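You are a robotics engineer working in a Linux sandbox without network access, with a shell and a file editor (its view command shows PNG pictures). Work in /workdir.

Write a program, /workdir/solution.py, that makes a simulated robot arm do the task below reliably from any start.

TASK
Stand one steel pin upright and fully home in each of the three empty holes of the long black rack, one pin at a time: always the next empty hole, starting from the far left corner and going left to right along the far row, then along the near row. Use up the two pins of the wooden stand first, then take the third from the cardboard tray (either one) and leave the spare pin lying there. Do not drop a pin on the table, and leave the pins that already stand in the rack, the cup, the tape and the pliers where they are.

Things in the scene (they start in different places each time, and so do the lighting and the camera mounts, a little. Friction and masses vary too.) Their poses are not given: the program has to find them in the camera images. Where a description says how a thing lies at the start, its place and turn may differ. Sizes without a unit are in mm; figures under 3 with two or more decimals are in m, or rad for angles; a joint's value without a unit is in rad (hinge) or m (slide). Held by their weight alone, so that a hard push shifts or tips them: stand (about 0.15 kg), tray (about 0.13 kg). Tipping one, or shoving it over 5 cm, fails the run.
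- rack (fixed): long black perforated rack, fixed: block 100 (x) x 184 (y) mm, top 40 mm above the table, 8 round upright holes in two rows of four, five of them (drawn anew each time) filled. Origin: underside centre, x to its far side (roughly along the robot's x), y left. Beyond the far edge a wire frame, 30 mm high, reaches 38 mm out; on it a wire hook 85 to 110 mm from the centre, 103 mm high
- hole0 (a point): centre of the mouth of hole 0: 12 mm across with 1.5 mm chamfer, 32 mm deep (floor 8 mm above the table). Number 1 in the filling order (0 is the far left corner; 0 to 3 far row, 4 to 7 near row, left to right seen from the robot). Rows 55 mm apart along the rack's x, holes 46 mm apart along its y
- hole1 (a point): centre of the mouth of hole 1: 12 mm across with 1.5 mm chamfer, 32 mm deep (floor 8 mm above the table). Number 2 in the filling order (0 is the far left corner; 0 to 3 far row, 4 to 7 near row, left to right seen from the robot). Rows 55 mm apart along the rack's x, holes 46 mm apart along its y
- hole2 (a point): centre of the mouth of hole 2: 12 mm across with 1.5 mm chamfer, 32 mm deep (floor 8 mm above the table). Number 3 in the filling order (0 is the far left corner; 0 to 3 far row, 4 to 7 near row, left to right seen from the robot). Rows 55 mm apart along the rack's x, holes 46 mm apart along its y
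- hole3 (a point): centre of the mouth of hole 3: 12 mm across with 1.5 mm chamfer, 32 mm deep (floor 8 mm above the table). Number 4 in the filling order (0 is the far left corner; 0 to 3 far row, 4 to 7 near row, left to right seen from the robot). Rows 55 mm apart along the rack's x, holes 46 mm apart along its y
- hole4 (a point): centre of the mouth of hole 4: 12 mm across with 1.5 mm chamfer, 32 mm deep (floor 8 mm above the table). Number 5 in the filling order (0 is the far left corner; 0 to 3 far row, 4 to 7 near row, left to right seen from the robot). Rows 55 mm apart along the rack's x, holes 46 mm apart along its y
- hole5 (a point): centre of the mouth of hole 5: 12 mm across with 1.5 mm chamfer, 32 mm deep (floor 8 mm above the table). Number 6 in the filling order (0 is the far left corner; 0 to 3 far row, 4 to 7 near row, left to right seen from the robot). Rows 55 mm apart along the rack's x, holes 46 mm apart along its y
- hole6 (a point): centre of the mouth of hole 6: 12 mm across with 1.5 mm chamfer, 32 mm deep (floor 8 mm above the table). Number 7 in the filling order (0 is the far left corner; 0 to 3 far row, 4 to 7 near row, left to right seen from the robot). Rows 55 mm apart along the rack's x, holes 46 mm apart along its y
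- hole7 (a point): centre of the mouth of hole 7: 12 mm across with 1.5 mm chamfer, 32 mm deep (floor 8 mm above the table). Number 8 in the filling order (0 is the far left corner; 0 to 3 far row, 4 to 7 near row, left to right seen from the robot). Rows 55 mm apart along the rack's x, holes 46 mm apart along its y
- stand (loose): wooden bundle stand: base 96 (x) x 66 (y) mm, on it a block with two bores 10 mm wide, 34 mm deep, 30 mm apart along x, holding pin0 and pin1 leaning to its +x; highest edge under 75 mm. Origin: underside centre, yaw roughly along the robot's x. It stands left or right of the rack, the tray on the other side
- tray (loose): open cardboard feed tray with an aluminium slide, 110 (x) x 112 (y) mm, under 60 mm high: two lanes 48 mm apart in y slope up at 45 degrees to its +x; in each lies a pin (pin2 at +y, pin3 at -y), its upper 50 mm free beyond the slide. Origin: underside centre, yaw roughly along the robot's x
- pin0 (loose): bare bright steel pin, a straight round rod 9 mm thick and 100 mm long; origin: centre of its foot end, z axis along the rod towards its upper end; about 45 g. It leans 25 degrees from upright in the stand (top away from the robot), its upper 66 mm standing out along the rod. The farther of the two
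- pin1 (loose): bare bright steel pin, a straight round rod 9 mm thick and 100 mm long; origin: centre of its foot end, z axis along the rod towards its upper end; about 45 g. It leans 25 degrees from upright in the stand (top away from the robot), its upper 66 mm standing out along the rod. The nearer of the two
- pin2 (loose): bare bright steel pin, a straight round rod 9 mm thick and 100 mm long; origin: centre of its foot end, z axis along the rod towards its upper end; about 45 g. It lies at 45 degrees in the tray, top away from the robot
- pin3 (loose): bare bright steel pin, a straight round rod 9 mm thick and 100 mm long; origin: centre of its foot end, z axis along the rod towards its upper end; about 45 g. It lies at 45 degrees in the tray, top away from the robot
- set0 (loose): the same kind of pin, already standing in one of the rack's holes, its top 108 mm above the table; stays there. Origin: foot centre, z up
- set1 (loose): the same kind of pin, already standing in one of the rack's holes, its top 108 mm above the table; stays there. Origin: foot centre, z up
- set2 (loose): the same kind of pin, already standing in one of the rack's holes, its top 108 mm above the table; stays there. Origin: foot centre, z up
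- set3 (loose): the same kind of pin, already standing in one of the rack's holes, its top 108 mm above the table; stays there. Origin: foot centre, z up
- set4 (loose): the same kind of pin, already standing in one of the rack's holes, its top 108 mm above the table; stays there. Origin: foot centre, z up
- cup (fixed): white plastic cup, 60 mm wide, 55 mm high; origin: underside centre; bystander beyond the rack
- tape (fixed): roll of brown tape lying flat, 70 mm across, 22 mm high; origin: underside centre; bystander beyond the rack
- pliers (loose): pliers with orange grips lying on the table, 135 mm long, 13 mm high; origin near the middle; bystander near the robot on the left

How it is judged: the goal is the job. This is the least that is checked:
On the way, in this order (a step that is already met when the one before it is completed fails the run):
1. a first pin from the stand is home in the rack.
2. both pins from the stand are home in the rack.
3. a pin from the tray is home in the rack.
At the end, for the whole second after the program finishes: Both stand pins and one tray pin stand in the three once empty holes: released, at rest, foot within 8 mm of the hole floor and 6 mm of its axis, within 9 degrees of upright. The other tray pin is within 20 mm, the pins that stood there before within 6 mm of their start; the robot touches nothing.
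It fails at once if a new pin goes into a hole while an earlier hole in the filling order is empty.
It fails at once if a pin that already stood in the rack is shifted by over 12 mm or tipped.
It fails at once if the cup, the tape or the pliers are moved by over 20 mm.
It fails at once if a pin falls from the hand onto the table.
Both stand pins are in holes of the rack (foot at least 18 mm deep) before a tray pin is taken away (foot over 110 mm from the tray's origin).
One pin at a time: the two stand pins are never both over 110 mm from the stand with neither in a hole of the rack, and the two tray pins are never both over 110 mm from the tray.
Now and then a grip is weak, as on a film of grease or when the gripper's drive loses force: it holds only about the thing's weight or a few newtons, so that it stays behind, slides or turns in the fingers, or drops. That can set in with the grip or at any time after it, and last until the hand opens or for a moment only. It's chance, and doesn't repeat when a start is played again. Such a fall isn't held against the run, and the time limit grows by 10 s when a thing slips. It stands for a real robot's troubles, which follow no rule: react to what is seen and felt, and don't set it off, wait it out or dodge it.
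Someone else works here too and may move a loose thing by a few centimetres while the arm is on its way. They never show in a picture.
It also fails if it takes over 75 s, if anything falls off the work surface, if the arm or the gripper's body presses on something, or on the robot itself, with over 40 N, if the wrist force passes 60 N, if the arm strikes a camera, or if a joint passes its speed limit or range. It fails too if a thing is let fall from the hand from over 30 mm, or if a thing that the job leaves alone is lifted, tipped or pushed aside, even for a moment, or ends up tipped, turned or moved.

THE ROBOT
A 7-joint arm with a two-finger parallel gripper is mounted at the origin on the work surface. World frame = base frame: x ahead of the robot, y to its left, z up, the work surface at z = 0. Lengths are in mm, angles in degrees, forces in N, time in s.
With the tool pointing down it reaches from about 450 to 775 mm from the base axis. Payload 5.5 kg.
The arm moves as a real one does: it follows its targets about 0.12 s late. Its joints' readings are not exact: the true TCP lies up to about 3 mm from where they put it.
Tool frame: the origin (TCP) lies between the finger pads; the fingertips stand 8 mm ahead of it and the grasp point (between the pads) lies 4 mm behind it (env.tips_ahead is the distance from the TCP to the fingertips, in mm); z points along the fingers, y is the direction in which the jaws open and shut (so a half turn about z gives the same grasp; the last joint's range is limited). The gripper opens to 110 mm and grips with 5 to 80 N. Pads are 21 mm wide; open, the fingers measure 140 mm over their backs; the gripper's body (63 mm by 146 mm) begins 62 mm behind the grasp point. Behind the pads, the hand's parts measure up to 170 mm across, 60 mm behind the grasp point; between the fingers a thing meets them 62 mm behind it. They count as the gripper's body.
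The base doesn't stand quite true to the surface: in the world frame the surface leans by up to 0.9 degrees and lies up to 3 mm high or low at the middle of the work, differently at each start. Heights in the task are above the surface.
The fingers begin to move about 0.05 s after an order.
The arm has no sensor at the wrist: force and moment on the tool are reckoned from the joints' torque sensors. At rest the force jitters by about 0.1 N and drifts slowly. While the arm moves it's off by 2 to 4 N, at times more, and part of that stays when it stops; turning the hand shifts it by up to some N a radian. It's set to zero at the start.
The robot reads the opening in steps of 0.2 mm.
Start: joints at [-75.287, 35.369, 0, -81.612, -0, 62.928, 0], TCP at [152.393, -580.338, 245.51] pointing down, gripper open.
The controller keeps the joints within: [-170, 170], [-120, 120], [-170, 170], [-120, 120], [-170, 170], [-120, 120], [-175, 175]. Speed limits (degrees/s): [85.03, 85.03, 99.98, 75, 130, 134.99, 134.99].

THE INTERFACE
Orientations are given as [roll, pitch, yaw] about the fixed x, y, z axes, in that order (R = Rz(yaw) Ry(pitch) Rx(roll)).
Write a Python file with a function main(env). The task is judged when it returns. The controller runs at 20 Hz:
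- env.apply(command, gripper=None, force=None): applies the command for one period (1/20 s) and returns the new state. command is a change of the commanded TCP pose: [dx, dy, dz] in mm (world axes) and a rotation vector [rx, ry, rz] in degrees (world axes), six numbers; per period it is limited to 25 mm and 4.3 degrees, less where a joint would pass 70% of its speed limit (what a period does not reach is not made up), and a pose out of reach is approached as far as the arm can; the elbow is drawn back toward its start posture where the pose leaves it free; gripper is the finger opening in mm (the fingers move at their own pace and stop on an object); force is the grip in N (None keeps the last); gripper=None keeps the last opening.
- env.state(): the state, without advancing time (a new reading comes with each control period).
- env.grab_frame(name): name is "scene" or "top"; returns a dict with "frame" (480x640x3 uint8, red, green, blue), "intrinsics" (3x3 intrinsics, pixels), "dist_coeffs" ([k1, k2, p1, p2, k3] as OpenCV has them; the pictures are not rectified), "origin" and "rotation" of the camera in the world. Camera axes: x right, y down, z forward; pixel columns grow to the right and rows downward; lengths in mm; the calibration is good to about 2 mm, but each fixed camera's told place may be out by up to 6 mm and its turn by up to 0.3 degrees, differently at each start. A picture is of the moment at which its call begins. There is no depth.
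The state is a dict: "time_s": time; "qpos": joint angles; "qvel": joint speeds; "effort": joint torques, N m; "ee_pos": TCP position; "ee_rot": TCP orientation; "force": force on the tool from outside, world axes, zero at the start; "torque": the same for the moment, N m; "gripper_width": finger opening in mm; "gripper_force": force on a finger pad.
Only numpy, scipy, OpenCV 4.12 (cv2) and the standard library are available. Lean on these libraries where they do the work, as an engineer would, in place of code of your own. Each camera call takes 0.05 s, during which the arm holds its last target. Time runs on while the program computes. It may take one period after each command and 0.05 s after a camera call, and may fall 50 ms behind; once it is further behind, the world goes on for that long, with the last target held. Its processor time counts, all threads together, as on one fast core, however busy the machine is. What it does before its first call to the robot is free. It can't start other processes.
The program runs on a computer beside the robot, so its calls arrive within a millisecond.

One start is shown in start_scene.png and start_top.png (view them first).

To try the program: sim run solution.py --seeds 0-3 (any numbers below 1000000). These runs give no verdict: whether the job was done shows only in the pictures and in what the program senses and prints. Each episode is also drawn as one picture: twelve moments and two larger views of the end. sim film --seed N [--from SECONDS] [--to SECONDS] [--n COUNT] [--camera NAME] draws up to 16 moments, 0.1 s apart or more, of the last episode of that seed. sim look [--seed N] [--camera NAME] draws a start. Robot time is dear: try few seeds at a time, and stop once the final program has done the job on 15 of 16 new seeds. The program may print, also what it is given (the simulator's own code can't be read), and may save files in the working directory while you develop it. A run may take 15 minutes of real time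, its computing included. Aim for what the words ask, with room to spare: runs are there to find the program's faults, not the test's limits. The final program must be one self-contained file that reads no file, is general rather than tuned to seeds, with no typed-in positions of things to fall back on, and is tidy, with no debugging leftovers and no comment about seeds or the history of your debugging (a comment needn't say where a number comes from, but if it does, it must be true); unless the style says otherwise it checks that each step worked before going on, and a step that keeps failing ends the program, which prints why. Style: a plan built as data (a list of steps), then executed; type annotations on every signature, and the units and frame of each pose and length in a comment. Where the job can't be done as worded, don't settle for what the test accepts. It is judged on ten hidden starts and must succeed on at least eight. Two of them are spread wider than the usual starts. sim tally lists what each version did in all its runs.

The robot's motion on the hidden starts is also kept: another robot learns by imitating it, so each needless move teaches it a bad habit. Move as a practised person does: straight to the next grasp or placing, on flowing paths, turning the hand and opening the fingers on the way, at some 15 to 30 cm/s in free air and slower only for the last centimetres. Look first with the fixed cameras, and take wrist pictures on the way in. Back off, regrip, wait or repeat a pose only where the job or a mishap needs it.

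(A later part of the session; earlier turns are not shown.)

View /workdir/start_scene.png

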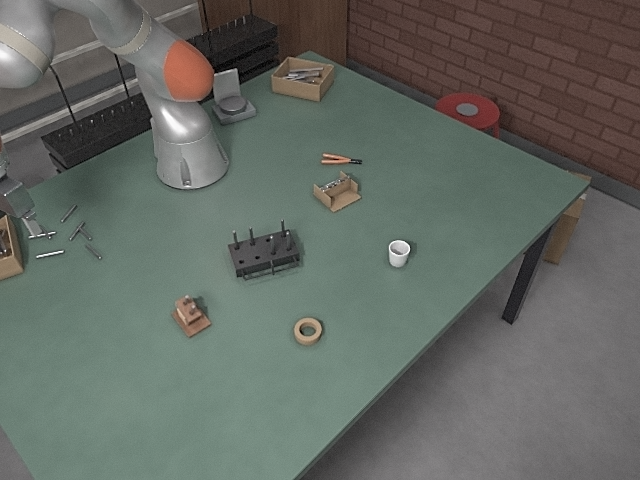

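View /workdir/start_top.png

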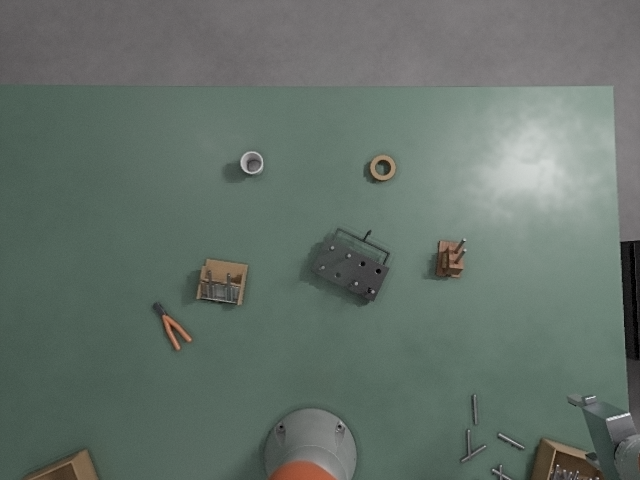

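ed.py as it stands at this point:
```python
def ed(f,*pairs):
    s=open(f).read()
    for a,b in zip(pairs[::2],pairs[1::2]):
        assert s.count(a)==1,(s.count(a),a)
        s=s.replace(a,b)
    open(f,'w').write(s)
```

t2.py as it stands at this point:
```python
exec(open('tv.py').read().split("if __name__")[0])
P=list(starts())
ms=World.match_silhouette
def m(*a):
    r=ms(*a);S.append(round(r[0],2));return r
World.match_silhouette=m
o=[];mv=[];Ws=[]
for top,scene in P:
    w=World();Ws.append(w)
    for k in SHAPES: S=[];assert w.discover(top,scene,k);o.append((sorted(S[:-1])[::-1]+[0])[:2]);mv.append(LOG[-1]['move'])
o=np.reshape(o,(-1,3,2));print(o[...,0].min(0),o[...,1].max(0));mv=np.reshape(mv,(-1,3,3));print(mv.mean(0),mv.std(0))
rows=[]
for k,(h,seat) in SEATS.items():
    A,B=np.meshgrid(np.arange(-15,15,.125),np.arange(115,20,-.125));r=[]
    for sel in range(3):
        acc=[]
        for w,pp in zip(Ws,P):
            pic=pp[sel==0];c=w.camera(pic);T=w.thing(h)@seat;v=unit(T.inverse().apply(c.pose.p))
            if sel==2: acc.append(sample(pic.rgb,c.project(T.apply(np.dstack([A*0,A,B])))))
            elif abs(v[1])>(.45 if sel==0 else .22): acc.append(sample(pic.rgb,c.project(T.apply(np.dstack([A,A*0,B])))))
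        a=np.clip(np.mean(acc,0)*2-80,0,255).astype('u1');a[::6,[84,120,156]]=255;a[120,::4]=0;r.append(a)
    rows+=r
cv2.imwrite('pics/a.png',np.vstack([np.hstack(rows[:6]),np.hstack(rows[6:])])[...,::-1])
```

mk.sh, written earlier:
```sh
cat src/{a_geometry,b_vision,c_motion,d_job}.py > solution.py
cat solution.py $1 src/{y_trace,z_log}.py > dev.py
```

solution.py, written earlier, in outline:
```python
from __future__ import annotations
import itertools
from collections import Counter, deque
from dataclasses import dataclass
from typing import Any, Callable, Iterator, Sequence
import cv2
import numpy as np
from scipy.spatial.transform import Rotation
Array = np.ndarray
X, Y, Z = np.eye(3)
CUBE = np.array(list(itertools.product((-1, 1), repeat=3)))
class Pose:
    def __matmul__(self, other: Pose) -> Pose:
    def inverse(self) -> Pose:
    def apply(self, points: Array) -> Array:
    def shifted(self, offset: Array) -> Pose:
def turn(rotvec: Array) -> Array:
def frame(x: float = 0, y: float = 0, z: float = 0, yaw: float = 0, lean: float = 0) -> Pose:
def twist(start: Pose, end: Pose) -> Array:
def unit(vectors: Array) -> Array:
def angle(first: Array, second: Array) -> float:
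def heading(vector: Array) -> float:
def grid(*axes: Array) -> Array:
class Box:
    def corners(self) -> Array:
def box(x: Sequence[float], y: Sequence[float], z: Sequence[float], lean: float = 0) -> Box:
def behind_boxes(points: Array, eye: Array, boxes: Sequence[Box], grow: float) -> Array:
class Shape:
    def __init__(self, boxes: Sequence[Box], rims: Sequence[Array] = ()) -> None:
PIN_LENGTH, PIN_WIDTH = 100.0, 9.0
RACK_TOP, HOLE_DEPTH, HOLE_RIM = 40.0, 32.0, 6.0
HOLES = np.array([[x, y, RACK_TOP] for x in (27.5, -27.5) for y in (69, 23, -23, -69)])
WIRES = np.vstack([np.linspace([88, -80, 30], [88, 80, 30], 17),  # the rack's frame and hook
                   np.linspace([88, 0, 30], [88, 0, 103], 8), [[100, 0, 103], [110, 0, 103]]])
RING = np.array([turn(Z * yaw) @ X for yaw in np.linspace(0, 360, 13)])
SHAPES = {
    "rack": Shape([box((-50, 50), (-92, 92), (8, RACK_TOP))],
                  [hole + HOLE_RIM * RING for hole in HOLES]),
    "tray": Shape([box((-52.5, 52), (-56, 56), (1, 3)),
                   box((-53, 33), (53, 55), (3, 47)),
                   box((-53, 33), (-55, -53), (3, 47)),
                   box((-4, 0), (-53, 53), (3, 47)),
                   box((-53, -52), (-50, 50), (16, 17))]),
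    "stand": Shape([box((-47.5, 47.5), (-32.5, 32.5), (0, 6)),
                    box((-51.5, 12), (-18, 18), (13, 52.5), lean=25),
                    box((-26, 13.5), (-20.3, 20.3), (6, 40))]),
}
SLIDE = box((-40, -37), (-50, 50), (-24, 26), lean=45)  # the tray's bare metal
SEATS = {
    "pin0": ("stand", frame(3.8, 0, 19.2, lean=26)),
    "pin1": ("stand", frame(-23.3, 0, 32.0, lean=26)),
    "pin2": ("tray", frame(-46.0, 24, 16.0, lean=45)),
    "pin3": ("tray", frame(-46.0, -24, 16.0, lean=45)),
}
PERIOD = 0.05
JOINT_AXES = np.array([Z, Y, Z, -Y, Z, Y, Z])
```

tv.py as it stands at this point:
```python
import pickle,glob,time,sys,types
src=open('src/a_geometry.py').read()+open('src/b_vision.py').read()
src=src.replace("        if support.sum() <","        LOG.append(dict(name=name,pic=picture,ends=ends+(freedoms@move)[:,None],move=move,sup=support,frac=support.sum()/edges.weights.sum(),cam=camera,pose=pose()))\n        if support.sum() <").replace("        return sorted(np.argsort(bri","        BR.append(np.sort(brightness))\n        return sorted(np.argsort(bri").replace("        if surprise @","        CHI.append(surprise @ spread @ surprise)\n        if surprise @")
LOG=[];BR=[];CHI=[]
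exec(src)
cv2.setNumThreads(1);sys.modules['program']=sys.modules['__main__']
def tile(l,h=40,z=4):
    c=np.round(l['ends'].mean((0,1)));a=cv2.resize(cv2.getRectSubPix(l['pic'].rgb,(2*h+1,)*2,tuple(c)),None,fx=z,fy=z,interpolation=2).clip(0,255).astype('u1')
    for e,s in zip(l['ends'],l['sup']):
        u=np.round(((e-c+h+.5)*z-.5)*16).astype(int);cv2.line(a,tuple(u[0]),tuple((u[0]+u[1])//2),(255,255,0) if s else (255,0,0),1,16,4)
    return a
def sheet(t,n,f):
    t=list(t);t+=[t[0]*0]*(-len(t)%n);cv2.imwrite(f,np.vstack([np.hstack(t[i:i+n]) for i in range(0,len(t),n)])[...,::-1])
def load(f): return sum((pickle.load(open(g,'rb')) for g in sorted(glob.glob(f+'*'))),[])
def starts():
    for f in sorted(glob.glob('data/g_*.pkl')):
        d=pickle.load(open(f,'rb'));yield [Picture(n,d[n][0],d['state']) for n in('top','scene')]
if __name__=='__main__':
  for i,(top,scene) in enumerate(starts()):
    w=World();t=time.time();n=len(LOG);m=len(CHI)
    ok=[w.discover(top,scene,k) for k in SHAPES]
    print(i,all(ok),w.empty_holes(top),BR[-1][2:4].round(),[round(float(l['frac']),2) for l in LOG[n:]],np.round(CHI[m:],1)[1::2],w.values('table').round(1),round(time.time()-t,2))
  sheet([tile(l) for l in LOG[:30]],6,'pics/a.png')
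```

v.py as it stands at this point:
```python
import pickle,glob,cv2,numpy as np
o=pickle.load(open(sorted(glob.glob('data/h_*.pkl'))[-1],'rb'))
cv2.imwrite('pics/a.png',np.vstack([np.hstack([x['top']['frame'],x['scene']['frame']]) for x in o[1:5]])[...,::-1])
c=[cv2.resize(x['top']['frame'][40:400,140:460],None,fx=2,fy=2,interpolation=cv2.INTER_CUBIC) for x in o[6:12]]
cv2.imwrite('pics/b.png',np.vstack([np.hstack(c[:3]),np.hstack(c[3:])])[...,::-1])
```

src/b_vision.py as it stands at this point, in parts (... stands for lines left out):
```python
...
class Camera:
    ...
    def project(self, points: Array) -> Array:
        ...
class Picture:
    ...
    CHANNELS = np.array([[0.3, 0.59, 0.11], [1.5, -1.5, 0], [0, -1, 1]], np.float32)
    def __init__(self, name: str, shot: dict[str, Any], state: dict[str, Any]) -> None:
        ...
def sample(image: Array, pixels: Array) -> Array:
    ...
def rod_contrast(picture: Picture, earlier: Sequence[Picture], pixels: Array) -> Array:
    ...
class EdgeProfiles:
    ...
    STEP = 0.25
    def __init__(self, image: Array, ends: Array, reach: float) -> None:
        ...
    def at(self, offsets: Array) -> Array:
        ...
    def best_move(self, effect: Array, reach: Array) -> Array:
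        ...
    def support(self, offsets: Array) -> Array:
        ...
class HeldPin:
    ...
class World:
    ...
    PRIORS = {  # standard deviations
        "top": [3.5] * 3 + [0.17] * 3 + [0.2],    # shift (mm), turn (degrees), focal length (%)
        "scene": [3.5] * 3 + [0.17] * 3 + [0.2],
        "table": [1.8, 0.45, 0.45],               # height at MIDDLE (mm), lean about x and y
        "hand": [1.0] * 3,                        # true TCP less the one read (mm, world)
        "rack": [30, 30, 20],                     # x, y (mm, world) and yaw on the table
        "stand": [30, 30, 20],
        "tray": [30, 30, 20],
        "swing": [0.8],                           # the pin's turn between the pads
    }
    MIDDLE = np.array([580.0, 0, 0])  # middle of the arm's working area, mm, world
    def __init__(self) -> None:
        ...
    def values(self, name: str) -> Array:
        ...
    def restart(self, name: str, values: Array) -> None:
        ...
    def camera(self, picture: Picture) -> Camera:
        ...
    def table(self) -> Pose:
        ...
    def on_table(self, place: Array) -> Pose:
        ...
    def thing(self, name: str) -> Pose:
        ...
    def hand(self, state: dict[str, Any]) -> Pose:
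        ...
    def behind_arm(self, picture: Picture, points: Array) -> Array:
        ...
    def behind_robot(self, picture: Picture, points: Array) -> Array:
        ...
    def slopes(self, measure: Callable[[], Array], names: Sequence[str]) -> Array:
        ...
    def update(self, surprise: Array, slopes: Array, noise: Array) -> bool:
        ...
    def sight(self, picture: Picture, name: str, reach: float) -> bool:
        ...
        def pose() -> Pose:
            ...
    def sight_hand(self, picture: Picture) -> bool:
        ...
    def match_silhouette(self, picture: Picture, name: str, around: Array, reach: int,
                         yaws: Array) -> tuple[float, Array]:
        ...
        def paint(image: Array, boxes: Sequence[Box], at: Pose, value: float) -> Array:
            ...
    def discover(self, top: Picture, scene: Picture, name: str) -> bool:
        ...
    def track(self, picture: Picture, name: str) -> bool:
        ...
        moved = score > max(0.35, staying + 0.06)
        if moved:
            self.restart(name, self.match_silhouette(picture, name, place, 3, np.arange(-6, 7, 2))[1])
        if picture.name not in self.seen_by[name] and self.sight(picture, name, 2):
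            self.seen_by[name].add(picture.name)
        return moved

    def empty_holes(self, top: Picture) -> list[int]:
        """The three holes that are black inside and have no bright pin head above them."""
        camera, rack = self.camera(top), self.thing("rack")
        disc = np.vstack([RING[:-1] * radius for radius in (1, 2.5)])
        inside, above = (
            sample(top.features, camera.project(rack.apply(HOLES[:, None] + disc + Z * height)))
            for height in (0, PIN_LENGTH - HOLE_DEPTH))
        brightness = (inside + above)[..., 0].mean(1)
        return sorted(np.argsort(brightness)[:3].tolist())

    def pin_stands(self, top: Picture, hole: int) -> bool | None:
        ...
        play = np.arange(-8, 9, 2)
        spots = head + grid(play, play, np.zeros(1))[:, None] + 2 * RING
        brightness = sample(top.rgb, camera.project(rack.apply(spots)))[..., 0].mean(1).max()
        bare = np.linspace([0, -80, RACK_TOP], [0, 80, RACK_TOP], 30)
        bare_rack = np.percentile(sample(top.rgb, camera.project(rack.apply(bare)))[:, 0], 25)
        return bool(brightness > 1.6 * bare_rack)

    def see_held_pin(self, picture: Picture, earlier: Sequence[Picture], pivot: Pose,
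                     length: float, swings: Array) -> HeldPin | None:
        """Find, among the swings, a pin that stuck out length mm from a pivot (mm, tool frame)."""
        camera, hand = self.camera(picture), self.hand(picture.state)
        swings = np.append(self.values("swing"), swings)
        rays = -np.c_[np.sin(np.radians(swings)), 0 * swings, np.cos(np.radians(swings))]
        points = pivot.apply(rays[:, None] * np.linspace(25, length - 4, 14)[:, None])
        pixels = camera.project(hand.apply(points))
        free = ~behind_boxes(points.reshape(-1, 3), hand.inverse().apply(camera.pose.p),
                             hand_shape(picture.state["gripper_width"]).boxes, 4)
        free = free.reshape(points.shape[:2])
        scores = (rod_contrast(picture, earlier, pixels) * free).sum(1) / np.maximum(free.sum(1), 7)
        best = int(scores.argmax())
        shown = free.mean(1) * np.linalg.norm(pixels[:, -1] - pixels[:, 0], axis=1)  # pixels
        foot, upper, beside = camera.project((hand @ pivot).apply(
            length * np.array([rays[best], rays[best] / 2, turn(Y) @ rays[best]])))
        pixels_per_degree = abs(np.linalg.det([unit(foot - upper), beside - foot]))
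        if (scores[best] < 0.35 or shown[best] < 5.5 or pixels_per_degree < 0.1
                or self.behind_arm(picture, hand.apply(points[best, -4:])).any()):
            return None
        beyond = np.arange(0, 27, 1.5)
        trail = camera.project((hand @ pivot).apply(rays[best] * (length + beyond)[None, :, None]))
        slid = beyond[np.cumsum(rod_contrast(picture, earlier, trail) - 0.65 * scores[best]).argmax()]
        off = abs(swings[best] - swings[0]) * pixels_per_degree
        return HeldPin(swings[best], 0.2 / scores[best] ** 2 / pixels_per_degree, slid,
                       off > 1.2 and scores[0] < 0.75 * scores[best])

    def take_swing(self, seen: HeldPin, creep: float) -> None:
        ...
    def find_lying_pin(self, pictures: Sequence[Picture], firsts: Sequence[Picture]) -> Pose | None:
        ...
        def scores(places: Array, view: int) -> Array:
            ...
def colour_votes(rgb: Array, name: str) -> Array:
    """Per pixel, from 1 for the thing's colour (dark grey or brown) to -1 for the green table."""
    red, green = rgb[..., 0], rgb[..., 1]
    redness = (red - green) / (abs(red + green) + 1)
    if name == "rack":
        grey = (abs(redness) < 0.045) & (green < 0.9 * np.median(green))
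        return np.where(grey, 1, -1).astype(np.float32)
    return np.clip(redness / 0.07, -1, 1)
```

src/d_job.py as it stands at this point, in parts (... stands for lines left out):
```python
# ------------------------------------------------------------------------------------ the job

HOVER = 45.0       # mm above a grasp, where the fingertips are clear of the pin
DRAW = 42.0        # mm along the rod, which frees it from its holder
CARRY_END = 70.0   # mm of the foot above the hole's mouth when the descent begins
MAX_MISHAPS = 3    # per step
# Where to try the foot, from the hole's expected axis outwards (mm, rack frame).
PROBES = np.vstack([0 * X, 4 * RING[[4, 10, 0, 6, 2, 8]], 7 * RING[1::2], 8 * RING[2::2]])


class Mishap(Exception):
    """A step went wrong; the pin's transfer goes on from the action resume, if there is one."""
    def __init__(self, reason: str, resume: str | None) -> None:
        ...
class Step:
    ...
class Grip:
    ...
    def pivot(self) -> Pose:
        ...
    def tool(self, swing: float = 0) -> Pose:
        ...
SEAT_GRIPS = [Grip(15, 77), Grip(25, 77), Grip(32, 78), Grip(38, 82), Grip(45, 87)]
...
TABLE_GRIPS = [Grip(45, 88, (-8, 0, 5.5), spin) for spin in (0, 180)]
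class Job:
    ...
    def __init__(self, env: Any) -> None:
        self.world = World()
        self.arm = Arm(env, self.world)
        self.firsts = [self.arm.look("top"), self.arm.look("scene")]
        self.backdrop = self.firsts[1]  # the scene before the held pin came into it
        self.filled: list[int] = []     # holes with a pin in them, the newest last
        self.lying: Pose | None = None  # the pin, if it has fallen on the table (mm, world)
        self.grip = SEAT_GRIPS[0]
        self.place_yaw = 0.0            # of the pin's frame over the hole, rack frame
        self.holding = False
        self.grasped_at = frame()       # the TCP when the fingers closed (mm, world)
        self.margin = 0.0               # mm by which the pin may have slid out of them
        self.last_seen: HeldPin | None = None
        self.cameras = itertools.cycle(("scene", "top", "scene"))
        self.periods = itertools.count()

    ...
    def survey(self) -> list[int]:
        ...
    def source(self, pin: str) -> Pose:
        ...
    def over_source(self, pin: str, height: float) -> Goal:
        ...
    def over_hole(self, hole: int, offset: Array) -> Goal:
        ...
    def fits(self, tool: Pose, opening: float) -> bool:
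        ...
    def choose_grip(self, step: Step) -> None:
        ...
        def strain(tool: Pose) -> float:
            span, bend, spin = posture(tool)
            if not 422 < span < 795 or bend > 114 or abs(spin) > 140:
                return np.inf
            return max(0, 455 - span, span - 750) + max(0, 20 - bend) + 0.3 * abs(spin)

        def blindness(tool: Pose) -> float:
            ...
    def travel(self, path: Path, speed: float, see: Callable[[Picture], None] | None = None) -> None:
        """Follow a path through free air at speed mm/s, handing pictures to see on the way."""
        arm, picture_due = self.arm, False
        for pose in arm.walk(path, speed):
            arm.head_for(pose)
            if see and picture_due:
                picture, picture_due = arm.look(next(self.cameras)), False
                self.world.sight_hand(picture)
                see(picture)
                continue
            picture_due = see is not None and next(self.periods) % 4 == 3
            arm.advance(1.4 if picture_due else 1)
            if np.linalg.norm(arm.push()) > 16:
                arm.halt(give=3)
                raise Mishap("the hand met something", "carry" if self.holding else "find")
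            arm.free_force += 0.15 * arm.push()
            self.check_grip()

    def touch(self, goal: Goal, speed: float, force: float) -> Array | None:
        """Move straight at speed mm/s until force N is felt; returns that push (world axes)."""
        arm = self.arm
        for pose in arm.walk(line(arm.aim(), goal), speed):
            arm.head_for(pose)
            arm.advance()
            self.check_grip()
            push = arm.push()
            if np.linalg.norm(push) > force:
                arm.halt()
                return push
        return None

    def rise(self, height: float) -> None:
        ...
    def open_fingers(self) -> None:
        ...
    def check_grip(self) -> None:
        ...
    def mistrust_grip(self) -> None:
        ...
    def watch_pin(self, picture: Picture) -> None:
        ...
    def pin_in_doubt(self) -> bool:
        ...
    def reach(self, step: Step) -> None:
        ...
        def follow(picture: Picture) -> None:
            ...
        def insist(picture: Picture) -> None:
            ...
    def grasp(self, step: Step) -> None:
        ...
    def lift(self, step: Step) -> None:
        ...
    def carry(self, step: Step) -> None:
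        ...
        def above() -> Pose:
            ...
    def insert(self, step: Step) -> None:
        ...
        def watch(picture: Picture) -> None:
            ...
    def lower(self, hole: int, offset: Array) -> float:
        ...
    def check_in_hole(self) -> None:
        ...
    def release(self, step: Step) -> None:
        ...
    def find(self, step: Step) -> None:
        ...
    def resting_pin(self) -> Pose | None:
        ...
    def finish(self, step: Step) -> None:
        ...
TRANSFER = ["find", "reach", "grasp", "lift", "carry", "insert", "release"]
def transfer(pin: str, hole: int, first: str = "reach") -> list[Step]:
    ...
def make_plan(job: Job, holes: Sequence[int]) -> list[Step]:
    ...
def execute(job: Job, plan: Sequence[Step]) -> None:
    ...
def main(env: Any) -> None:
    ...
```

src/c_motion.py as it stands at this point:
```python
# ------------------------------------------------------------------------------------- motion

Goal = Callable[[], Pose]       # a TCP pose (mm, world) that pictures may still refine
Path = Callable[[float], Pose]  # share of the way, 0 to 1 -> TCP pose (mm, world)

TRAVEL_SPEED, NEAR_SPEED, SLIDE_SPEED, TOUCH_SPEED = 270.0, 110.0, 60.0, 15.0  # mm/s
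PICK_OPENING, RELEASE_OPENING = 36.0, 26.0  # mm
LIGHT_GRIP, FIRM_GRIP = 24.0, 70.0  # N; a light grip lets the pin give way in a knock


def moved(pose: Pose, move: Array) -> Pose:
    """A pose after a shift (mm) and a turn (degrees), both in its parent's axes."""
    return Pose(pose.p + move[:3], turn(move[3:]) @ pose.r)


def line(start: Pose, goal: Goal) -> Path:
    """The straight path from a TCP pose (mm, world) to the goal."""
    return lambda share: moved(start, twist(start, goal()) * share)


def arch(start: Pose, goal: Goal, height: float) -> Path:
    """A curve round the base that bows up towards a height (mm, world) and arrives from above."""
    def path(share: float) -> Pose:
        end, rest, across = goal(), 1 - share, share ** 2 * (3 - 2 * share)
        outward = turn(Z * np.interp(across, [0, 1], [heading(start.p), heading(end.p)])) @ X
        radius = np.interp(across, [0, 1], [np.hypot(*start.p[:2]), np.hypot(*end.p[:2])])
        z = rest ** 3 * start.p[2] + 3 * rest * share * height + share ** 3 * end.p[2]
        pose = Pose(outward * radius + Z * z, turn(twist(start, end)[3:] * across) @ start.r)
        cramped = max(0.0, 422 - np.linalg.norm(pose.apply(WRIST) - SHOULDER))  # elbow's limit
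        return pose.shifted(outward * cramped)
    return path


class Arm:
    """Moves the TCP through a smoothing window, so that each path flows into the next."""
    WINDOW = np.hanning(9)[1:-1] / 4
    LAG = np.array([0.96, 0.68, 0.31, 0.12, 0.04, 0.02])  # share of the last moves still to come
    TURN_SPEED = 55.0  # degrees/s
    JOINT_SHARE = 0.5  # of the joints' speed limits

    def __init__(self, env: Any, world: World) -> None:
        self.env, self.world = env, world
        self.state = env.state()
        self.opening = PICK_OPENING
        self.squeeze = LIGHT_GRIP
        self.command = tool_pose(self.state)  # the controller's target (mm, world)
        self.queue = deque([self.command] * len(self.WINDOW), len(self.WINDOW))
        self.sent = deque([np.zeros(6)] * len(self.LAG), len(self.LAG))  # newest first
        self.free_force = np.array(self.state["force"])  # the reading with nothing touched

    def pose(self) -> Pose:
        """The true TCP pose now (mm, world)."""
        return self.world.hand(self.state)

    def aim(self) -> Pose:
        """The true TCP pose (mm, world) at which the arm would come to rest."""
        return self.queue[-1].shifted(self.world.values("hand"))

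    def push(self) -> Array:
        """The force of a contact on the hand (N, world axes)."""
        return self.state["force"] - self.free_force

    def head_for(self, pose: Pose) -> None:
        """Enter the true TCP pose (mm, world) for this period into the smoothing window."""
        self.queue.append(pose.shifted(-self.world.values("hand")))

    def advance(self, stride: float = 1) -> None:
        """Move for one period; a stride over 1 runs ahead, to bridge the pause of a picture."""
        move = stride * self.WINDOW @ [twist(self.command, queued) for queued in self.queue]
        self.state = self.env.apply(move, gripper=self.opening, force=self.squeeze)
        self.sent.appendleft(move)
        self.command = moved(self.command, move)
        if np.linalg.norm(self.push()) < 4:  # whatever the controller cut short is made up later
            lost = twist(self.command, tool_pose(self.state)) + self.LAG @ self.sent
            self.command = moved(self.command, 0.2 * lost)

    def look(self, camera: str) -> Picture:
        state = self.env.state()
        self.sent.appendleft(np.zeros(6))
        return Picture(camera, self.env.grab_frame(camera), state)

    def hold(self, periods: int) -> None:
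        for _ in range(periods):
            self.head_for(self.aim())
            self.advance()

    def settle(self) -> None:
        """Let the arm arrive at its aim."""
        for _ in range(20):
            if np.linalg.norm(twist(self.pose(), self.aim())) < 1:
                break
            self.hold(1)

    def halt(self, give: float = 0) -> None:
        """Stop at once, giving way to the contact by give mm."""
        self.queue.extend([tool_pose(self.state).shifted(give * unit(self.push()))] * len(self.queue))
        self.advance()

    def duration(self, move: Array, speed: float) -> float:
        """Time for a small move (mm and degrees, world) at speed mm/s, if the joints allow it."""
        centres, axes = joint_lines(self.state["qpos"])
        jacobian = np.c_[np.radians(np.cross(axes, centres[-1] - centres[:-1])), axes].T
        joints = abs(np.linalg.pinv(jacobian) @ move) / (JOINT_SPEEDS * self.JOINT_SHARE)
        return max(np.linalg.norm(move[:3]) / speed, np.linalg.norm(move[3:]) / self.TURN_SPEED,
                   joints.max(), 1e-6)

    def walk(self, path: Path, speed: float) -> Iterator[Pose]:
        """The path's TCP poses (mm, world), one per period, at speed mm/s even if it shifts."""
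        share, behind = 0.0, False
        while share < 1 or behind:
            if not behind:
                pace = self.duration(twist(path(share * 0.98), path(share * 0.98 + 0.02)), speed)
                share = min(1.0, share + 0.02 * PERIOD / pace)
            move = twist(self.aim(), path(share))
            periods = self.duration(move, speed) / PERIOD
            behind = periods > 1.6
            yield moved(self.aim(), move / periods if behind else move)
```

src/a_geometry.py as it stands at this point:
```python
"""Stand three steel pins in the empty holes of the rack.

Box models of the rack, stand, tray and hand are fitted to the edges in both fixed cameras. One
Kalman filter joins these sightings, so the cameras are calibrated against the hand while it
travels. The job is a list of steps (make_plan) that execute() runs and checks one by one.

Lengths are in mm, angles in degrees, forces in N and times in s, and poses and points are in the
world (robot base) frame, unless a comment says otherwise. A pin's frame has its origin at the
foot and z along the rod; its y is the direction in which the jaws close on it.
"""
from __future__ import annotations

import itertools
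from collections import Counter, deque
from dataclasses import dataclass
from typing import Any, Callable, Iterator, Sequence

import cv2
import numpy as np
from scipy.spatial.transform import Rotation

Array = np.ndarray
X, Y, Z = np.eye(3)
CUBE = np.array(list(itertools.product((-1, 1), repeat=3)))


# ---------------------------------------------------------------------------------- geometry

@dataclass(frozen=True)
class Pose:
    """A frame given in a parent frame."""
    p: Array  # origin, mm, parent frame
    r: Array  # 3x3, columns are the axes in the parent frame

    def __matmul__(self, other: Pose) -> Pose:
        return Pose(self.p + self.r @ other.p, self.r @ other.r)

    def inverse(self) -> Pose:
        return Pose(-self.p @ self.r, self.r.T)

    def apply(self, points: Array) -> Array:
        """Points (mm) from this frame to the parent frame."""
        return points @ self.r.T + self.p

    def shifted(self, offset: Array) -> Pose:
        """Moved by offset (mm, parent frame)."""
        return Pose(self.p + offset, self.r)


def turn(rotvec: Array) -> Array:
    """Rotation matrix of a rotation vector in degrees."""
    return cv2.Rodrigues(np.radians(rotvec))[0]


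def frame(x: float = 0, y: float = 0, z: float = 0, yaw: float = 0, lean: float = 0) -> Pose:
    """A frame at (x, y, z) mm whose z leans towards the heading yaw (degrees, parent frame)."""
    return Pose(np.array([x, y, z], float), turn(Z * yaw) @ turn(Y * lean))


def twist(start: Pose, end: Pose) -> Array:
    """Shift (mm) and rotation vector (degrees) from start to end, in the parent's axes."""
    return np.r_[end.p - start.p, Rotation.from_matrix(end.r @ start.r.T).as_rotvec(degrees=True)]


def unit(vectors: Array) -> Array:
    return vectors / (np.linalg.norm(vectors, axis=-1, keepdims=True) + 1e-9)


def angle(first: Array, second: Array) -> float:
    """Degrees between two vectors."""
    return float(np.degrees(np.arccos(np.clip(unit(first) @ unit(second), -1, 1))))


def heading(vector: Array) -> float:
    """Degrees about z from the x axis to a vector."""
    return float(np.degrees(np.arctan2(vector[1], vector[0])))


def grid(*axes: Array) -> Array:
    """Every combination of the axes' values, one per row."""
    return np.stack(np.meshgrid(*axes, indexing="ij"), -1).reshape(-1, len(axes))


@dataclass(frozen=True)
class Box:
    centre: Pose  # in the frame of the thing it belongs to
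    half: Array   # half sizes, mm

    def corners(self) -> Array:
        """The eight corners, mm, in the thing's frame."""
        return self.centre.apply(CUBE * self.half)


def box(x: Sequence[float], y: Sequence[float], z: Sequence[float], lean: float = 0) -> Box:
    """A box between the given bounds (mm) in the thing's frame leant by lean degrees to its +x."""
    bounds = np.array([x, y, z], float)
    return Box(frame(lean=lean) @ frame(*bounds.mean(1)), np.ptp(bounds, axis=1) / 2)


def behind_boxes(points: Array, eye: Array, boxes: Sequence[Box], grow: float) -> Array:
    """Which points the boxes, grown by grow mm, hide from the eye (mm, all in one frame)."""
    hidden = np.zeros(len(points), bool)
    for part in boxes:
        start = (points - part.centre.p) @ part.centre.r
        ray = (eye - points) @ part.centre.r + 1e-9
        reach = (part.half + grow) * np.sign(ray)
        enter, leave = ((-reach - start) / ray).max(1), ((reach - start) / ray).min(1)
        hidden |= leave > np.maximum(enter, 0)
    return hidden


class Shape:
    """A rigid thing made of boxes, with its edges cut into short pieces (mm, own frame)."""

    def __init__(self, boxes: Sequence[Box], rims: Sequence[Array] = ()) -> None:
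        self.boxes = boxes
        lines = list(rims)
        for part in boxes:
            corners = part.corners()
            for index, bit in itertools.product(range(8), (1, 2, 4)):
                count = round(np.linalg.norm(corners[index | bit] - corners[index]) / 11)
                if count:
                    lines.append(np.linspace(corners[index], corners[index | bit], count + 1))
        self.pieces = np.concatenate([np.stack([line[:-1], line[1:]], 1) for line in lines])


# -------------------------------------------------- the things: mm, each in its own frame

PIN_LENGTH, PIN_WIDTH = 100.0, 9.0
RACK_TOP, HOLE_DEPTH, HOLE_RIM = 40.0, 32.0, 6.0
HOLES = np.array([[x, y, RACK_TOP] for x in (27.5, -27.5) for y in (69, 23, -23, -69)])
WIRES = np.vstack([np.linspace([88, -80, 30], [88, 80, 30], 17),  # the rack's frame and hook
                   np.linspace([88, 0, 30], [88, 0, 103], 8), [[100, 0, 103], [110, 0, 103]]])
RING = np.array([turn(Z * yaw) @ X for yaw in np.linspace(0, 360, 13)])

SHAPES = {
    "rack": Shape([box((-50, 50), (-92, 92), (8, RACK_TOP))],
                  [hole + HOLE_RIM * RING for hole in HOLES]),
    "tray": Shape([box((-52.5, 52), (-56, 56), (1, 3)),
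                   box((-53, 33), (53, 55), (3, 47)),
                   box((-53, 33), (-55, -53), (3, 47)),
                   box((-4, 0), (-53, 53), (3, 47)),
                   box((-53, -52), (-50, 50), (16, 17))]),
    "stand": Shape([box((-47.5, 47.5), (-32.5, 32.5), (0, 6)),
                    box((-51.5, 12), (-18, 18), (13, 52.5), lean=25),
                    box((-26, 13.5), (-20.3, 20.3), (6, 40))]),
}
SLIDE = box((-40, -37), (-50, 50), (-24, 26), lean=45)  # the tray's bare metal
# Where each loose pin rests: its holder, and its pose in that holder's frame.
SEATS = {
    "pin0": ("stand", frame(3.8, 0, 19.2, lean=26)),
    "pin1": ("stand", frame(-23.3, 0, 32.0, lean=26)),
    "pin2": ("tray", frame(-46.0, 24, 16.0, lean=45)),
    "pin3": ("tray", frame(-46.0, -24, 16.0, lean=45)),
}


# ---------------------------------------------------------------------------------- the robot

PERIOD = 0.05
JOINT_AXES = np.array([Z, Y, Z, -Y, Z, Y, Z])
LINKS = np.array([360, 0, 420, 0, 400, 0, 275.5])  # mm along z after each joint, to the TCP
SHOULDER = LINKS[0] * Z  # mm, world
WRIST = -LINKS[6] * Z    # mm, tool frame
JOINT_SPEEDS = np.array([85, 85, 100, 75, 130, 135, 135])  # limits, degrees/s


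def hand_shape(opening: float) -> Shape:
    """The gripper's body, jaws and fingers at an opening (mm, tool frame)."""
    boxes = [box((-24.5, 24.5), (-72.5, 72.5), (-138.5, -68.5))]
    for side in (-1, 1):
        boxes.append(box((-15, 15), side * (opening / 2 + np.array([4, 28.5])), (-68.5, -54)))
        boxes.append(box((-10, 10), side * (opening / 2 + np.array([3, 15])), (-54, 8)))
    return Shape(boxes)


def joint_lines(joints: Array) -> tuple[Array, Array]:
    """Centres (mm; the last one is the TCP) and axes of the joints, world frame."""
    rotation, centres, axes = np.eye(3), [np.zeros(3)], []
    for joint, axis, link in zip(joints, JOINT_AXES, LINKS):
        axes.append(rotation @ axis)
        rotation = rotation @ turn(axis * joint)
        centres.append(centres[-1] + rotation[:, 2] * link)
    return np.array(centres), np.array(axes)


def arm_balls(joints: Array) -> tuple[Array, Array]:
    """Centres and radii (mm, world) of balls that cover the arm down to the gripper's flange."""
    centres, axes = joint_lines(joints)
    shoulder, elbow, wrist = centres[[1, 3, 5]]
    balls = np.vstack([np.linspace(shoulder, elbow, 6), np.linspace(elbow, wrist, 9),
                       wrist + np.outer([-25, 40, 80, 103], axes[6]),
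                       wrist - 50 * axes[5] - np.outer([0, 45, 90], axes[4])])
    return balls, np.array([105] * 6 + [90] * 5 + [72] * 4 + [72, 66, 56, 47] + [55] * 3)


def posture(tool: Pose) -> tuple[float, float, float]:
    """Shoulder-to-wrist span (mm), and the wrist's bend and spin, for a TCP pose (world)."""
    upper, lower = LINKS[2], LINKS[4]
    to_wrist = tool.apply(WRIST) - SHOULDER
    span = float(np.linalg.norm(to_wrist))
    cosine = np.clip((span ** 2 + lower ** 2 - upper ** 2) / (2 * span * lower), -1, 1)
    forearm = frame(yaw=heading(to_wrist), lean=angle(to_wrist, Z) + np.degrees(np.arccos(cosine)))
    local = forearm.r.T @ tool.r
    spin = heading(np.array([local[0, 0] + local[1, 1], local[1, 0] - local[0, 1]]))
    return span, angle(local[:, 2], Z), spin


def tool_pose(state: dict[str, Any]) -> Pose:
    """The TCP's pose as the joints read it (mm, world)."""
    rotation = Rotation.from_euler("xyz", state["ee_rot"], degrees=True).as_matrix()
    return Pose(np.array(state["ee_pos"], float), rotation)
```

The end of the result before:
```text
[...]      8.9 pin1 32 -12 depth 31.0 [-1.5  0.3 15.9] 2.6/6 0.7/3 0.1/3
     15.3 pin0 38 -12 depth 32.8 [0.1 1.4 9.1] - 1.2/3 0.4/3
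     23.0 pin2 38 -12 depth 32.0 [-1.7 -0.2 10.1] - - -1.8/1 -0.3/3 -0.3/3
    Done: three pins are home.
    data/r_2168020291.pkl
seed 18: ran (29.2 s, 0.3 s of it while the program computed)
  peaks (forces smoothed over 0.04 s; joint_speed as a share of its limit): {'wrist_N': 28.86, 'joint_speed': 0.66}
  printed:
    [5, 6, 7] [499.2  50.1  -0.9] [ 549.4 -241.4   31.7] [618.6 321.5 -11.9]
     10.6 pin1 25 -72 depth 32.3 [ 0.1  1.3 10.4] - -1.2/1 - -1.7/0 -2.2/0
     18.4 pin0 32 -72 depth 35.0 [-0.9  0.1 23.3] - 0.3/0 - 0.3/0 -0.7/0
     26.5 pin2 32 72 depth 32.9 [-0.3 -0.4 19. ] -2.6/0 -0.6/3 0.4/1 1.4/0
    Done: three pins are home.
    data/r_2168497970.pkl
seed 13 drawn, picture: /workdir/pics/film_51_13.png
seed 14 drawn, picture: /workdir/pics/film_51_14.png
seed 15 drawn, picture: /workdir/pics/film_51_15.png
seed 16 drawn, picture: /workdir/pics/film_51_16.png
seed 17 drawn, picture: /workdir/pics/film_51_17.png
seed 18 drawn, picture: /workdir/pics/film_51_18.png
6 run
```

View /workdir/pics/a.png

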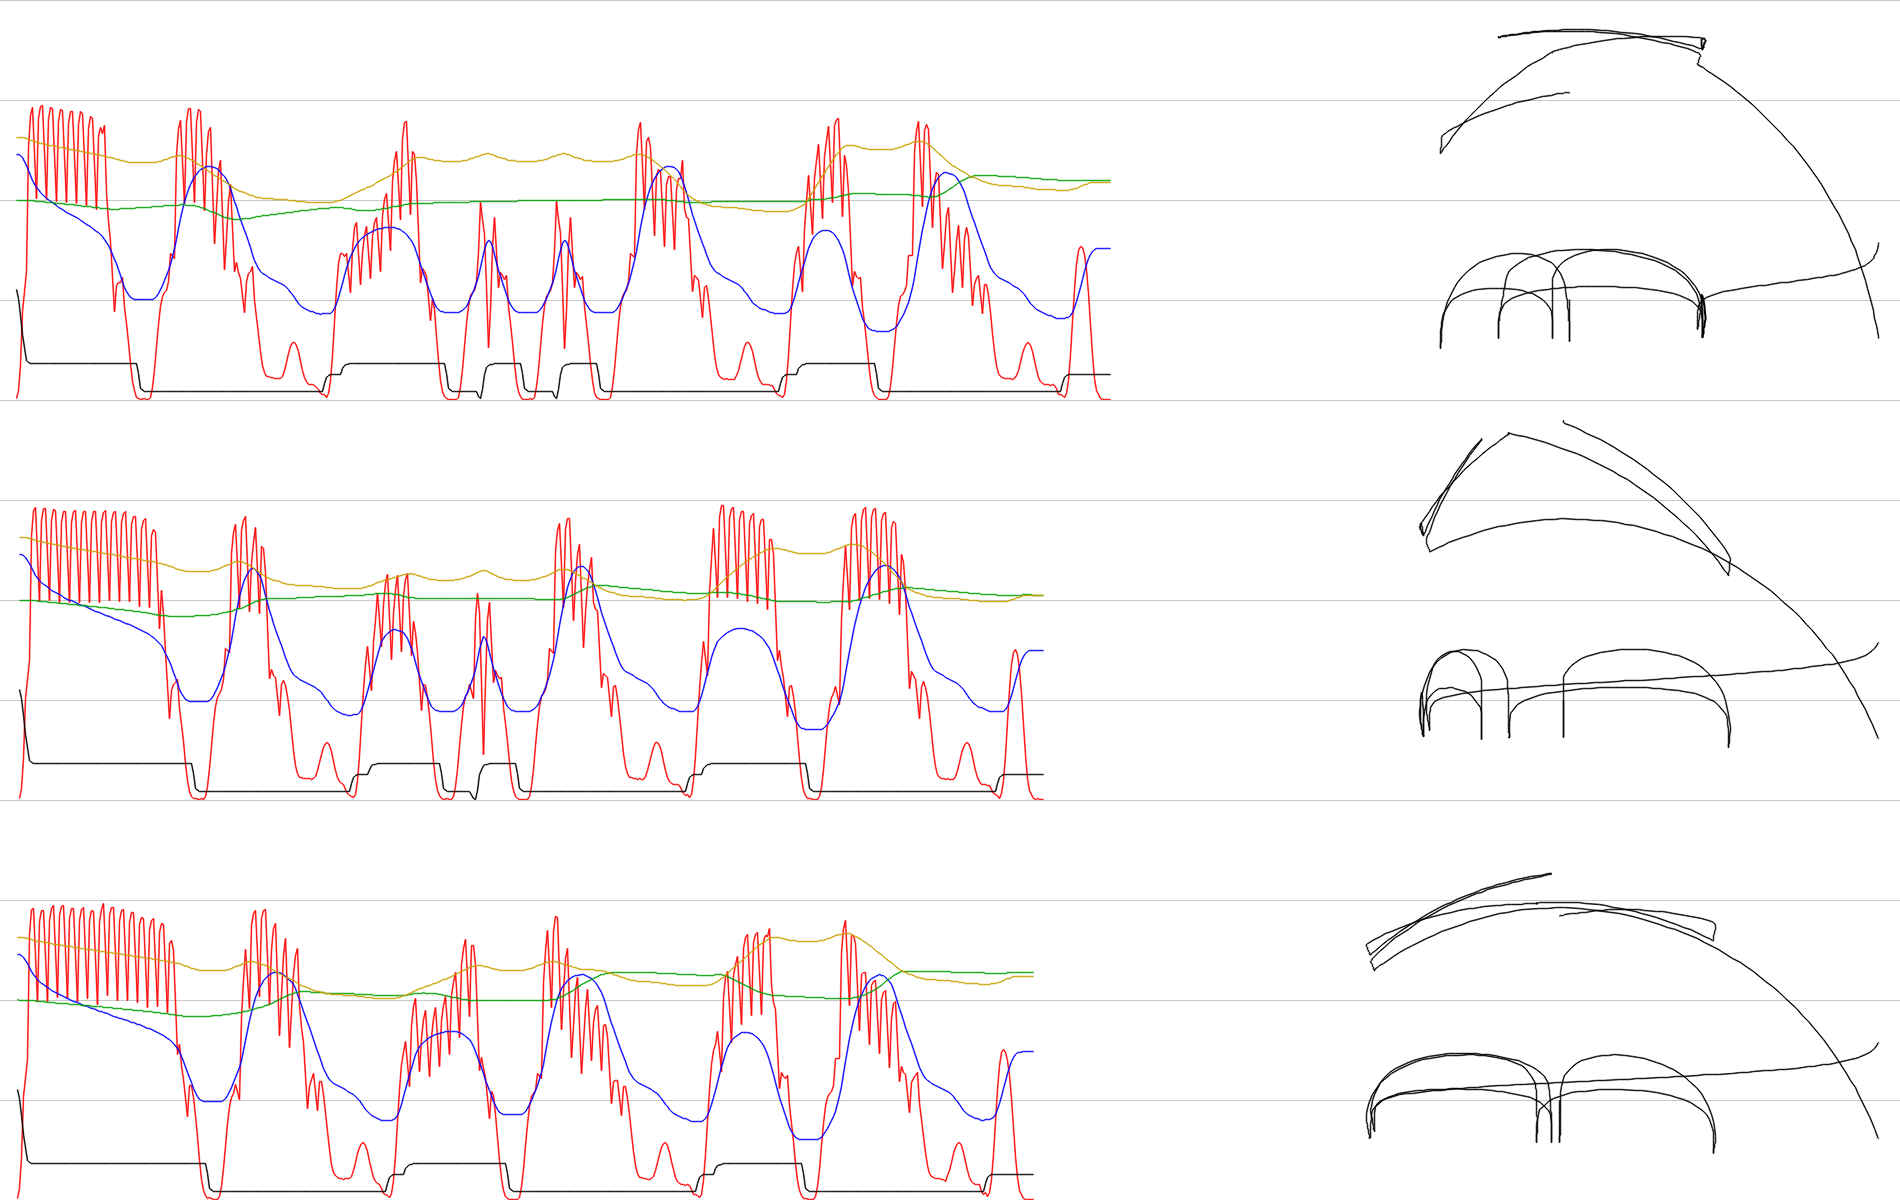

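```bash
cd /workdir; export OMP_NUM_THREADS=1; cat > ends.py <<'E'
exec(open('tv.py').read().split("if __name__")[0])
import re
txt=open('data/out.txt').read();T=[]
for seed,f in zip(re.findall(r'seed (\d+):',txt),re.findall(r'data/r_\d+.pkl',txt)):
    L=load(f);w=World();w.mean=[l[1]['mean'] for l in L if l[0]=='n'][-1];P=[Picture(*l[1:]) for l in L[-2:]]
    print(seed,[w.pin_stands(P[0],h) for h in range(8)])
    for p,k in((P[0],'rack'),(P[1],'rack'),(P[1],'tray')):
        a=cv2.resize(cv2.getRectSubPix(p.rgb*1.3,(100,80),tuple(np.round(w.camera(p).project(w.thing(k).apply(50*Z)))+.5)),None,fx=3.2,fy=3.2,interpolation=2).clip(0,255).astype('u1');cv2.putText(a,seed,(2,16),0,.6,(255,255,0));T.append(a)
sheet(T,6,'pics/a.png')
E
python3 ends.py
```

View /workdir/pics/a.png

```text
13 [True, True, True, True, True, True, None, None]
14 [True, None, None, None, True, None, None, None]
15 [True, True, None, None, True, False, None, None]
16 [True, True, True, True, True, True, True, None]
17 [True, True, True, True, True, None, None, None]
18 [True, True, True, True, True, True, True, None]
```

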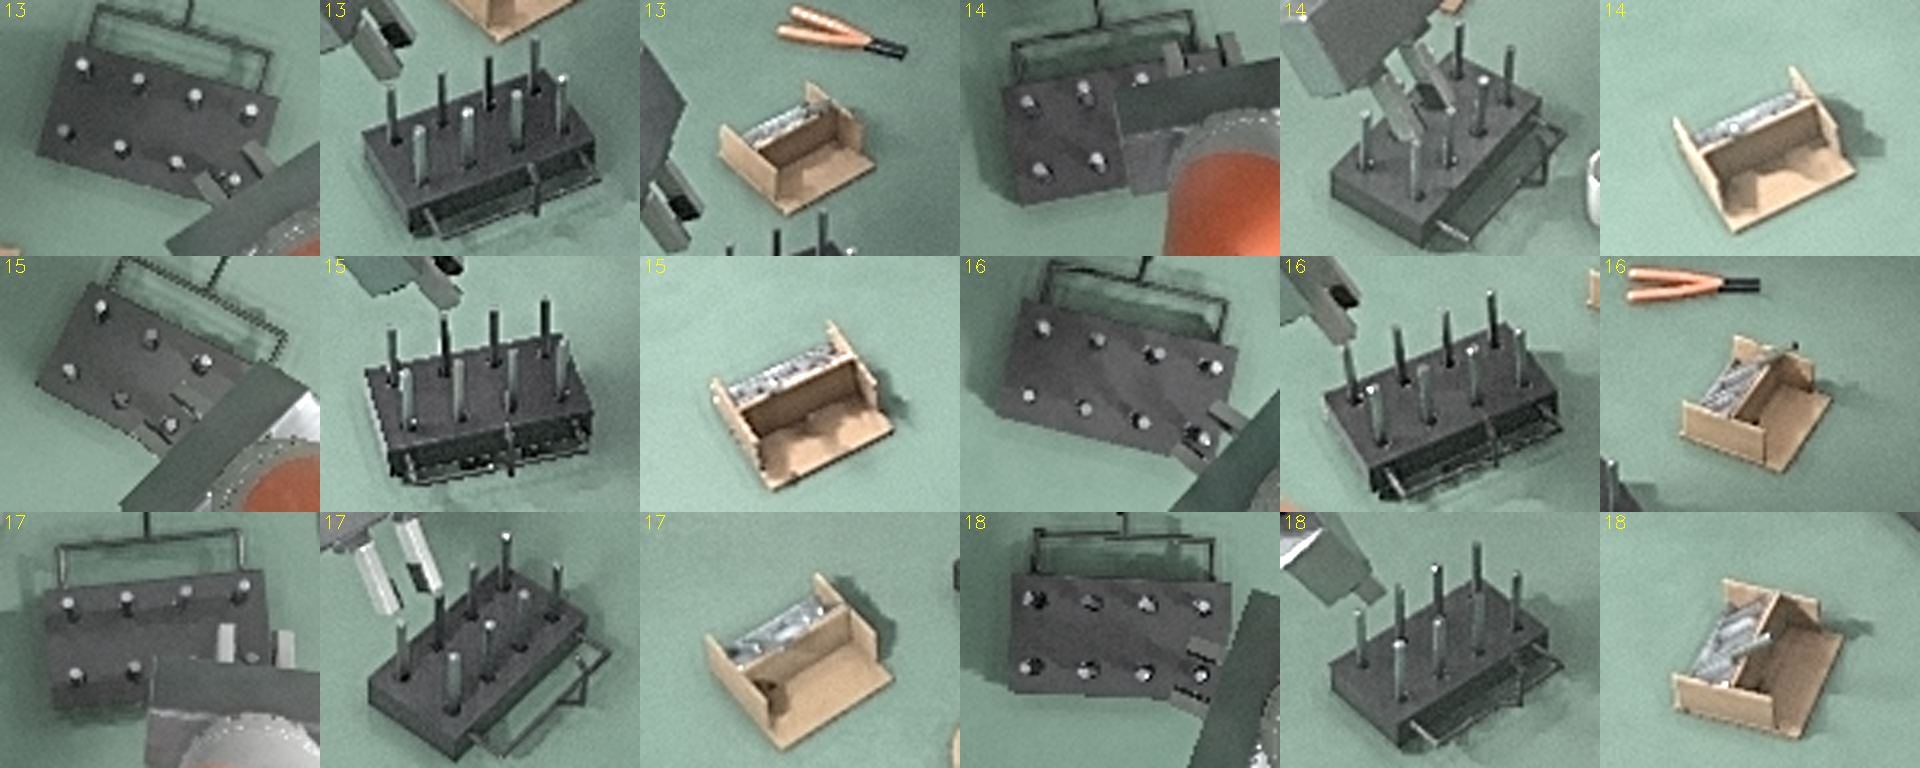

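```bash
cd /workdir; export OMP_NUM_THREADS=1; python3 - <<'E'
from ed import ed
s=open('src/b_vision.py').read()
a=s.index('    def empty_holes');b=s.index('    def see_held_pin')
s=s[:a]+'''    def brightness(self, picture: Picture, spots: Array) -> Array:
        """Mean brightness of a small disc round each spot (mm, rack frame)."""
        discs = self.thing("rack").apply(spots[:, None] + np.vstack([RING[:-1], 2.5 * RING[:-1]]))
        return sample(picture.features, self.camera(picture).project(discs))[..., 0].mean(1)

    def empty_holes(self, top: Picture) -> list[int]:
        """The three holes that are black inside and have no bright pin head above them."""
        brightness = self.brightness(top, HOLES) + self.brightness(top, HEADS)
        return sorted(np.argsort(brightness)[:3].tolist())

    def pin_stands(self, top: Picture, hole: int) -> bool | None:
        """True if a pin's head shines over a hole, False if it is black, None if unclear."""
        if self.behind_robot(top, self.thing("rack").apply(HEADS[hole] + 20 * RING)).any():
            return None
        middle = np.linspace([0, -80, RACK_TOP], [0, 80, RACK_TOP], 30)
        bare, play = np.percentile(self.brightness(top, middle), 25), np.arange(-8, 9, 2)
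        if self.brightness(top, HEADS[hole] + grid(play, play, np.zeros(1))).max() > 1.6 * bare:
            return True
        return False if self.brightness(top, HOLES)[hole] < 0.5 * bare else None

'''+s[b:]
open('src/b_vision.py','w').write(s)
ed('src/b_vision.py',"green < 0.9 * np.median","green < 1.05 * np.median")
ed('src/a_geometry.py',"WIRES =","HEADS = HOLES + Z * (PIN_LENGTH - HOLE_DEPTH)\nWIRES =")
ed('src/d_job.py','''until force N is felt; returns that push (world axes)."""
        arm = self.arm
''','''until force N resists; returns that push (world axes)."""
        arm = self.arm
        back = unit(arm.aim().p - goal().p)
''',"if np.linalg.norm(push) > force:","if push @ back > force or np.linalg.norm(push) > force + 10:",
"picture_due = see is not None and next(self.periods) % 4 == 3","""self.unwatched += 1
            arriving = np.linalg.norm(path(1).p - arm.pose().p) < 150
            picture_due = see is not None and self.unwatched >= (5 if arriving else 11)""",
"                picture, picture_due = arm.look(next(self.cameras)), False\n","                picture, picture_due, self.unwatched = arm.look(next(self.cameras)), False, 0\n",
"self.periods = itertools.count()","self.unwatched = 0              # periods of travel since the last picture","MAX_MISHAPS = 3","MAX_MISHAPS = 4")
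ed('src/c_motion.py','''        cramped = max(0.0, 422 - np.linalg.norm(pose.apply(WRIST) - SHOULDER))  # elbow's limit
        return pose.shifted(outward * cramped)''','''        span = np.linalg.norm(pose.apply(WRIST) - SHOULDER)
        return pose.shifted(outward * (np.clip(span, *SPANS) - span) * min(1, 10 * share * rest))''')
ed('src/a_geometry.py',"JOINT_SPEEDS =","SPANS = (420, 800)       # mm from shoulder to wrist that keep the elbow off its limits\nJOINT_SPEEDS =")
ed('src/d_job.py',"422 < span < 795","SPANS[0] < span < SPANS[1]")
E
bash mk.sh; cat > t9.py <<'E'
from solution import *
import time
np.set_printoptions(suppress=True,precision=0)
rng=np.random.default_rng(1);res=[];fail=0;TT=[]
class A: aim=lambda s:s.p
for n in range(250):
    j=Job.__new__(Job);w=j.world=World();j.lying=None;j.arm=A();j.arm.p=frame(152,-580,245,yaw=-75,lean=180)
    sd=rng.choice([-1,1]);pol=lambda r,a,y:np.r_[(turn(Z*a)@X*r)[:2],y]
    while 1:
        P=dict(rack=pol(rng.uniform(440,720),rng.uniform(-16,16),rng.uniform(-45,45)),stand=pol(rng.uniform(450,750),sd*rng.uniform(14,48),rng.uniform(-55,55)),tray=pol(rng.uniform(450,750),-sd*rng.uniform(16,48),rng.uniform(-50,50)))
        if min(np.linalg.norm((P[k]-P['rack'])[:2]) for k in('stand','tray'))>185:break
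    for k in P:w.restart(k,P[k])
    holes=sorted(rng.choice(8,3,replace=False));j.filled=[h for h in range(8) if h not in holes];left=set(SEATS)
    for st in make_plan(j,holes):
        if st.action!='reach':continue
        t=time.time()
        try:j.choose_grip(st)
        except Mishap: fail+=1;print('none',st,P);break
        TT.append(time.time()-t);left.remove(st.pin);rod=np.linspace(0*Z,100*Z,21)
        O=np.vstack([w.thing('rack').apply(np.vstack([HOLES[h]-32*Z+rod for h in j.filled]+[WIRES]))]+[j.source(p).apply(rod) for p in left])
        def hc(T,o):
            l=T.inverse().apply(O);return min(np.linalg.norm(np.maximum(abs(l-b.centre.p)-b.half,0),axis=1).min() for b in hand_shape(o).boxes)
        hv=j.over_source(st.pin,HOVER);R=[arch(j.arm.p,hv,185)(s) for s in np.linspace(0,1,40)]
        g=j.over_source(st.pin,0)();s0=g.shifted(j.source(st.pin).r[:,2]*DRAW);ab=j.over_hole(st.hole,Z*CARRY_END);C=[arch(s0,ab,ab().p[2]+70)(s) for s in np.linspace(0,1,40)]
        pc=min(np.linalg.norm((T@j.grip.tool().inverse()).apply(rod)[:,None]-O,axis=2).min() for T in C);home=j.over_hole(st.hole,-32*Z)()
        po=np.array([posture(T) for T in R+C+[home]]);res.append([min(hc(T,36) for T in R+[g]),pc,hc(home,26),po[:,0].min(),po[:,0].max(),po[:,1].max(),abs(po[:,2]).max()])
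        j.arm.p=home.shifted(Z*(135-home.p[2]));j.filled.append(st.hole)
print(fail,max(TT));print(np.percentile(res,[0,1,5,50,95,99,100],axis=0))
E
python3 t9.py; python3 t2.py | head -1
```

```text
[0.70999998 0.60000002 0.74000001] [0.04       0.60000002 0.47      ]
Traceback (most recent call last):
  File "/workdir/t9.py", line 17, in <module>
    try:j.choose_grip(st)
        ~~~~~~~~~~~~~^^^^
  File "/workdir/solution.py", line 855, in choose_grip
    top, scene = (picture.told.pose.p for picture in self.firsts)
                                                     ^^^^^^^^^^^
AttributeError: 'Job' object has no attribute 'firsts'. Did you mean: 'fits'?
```

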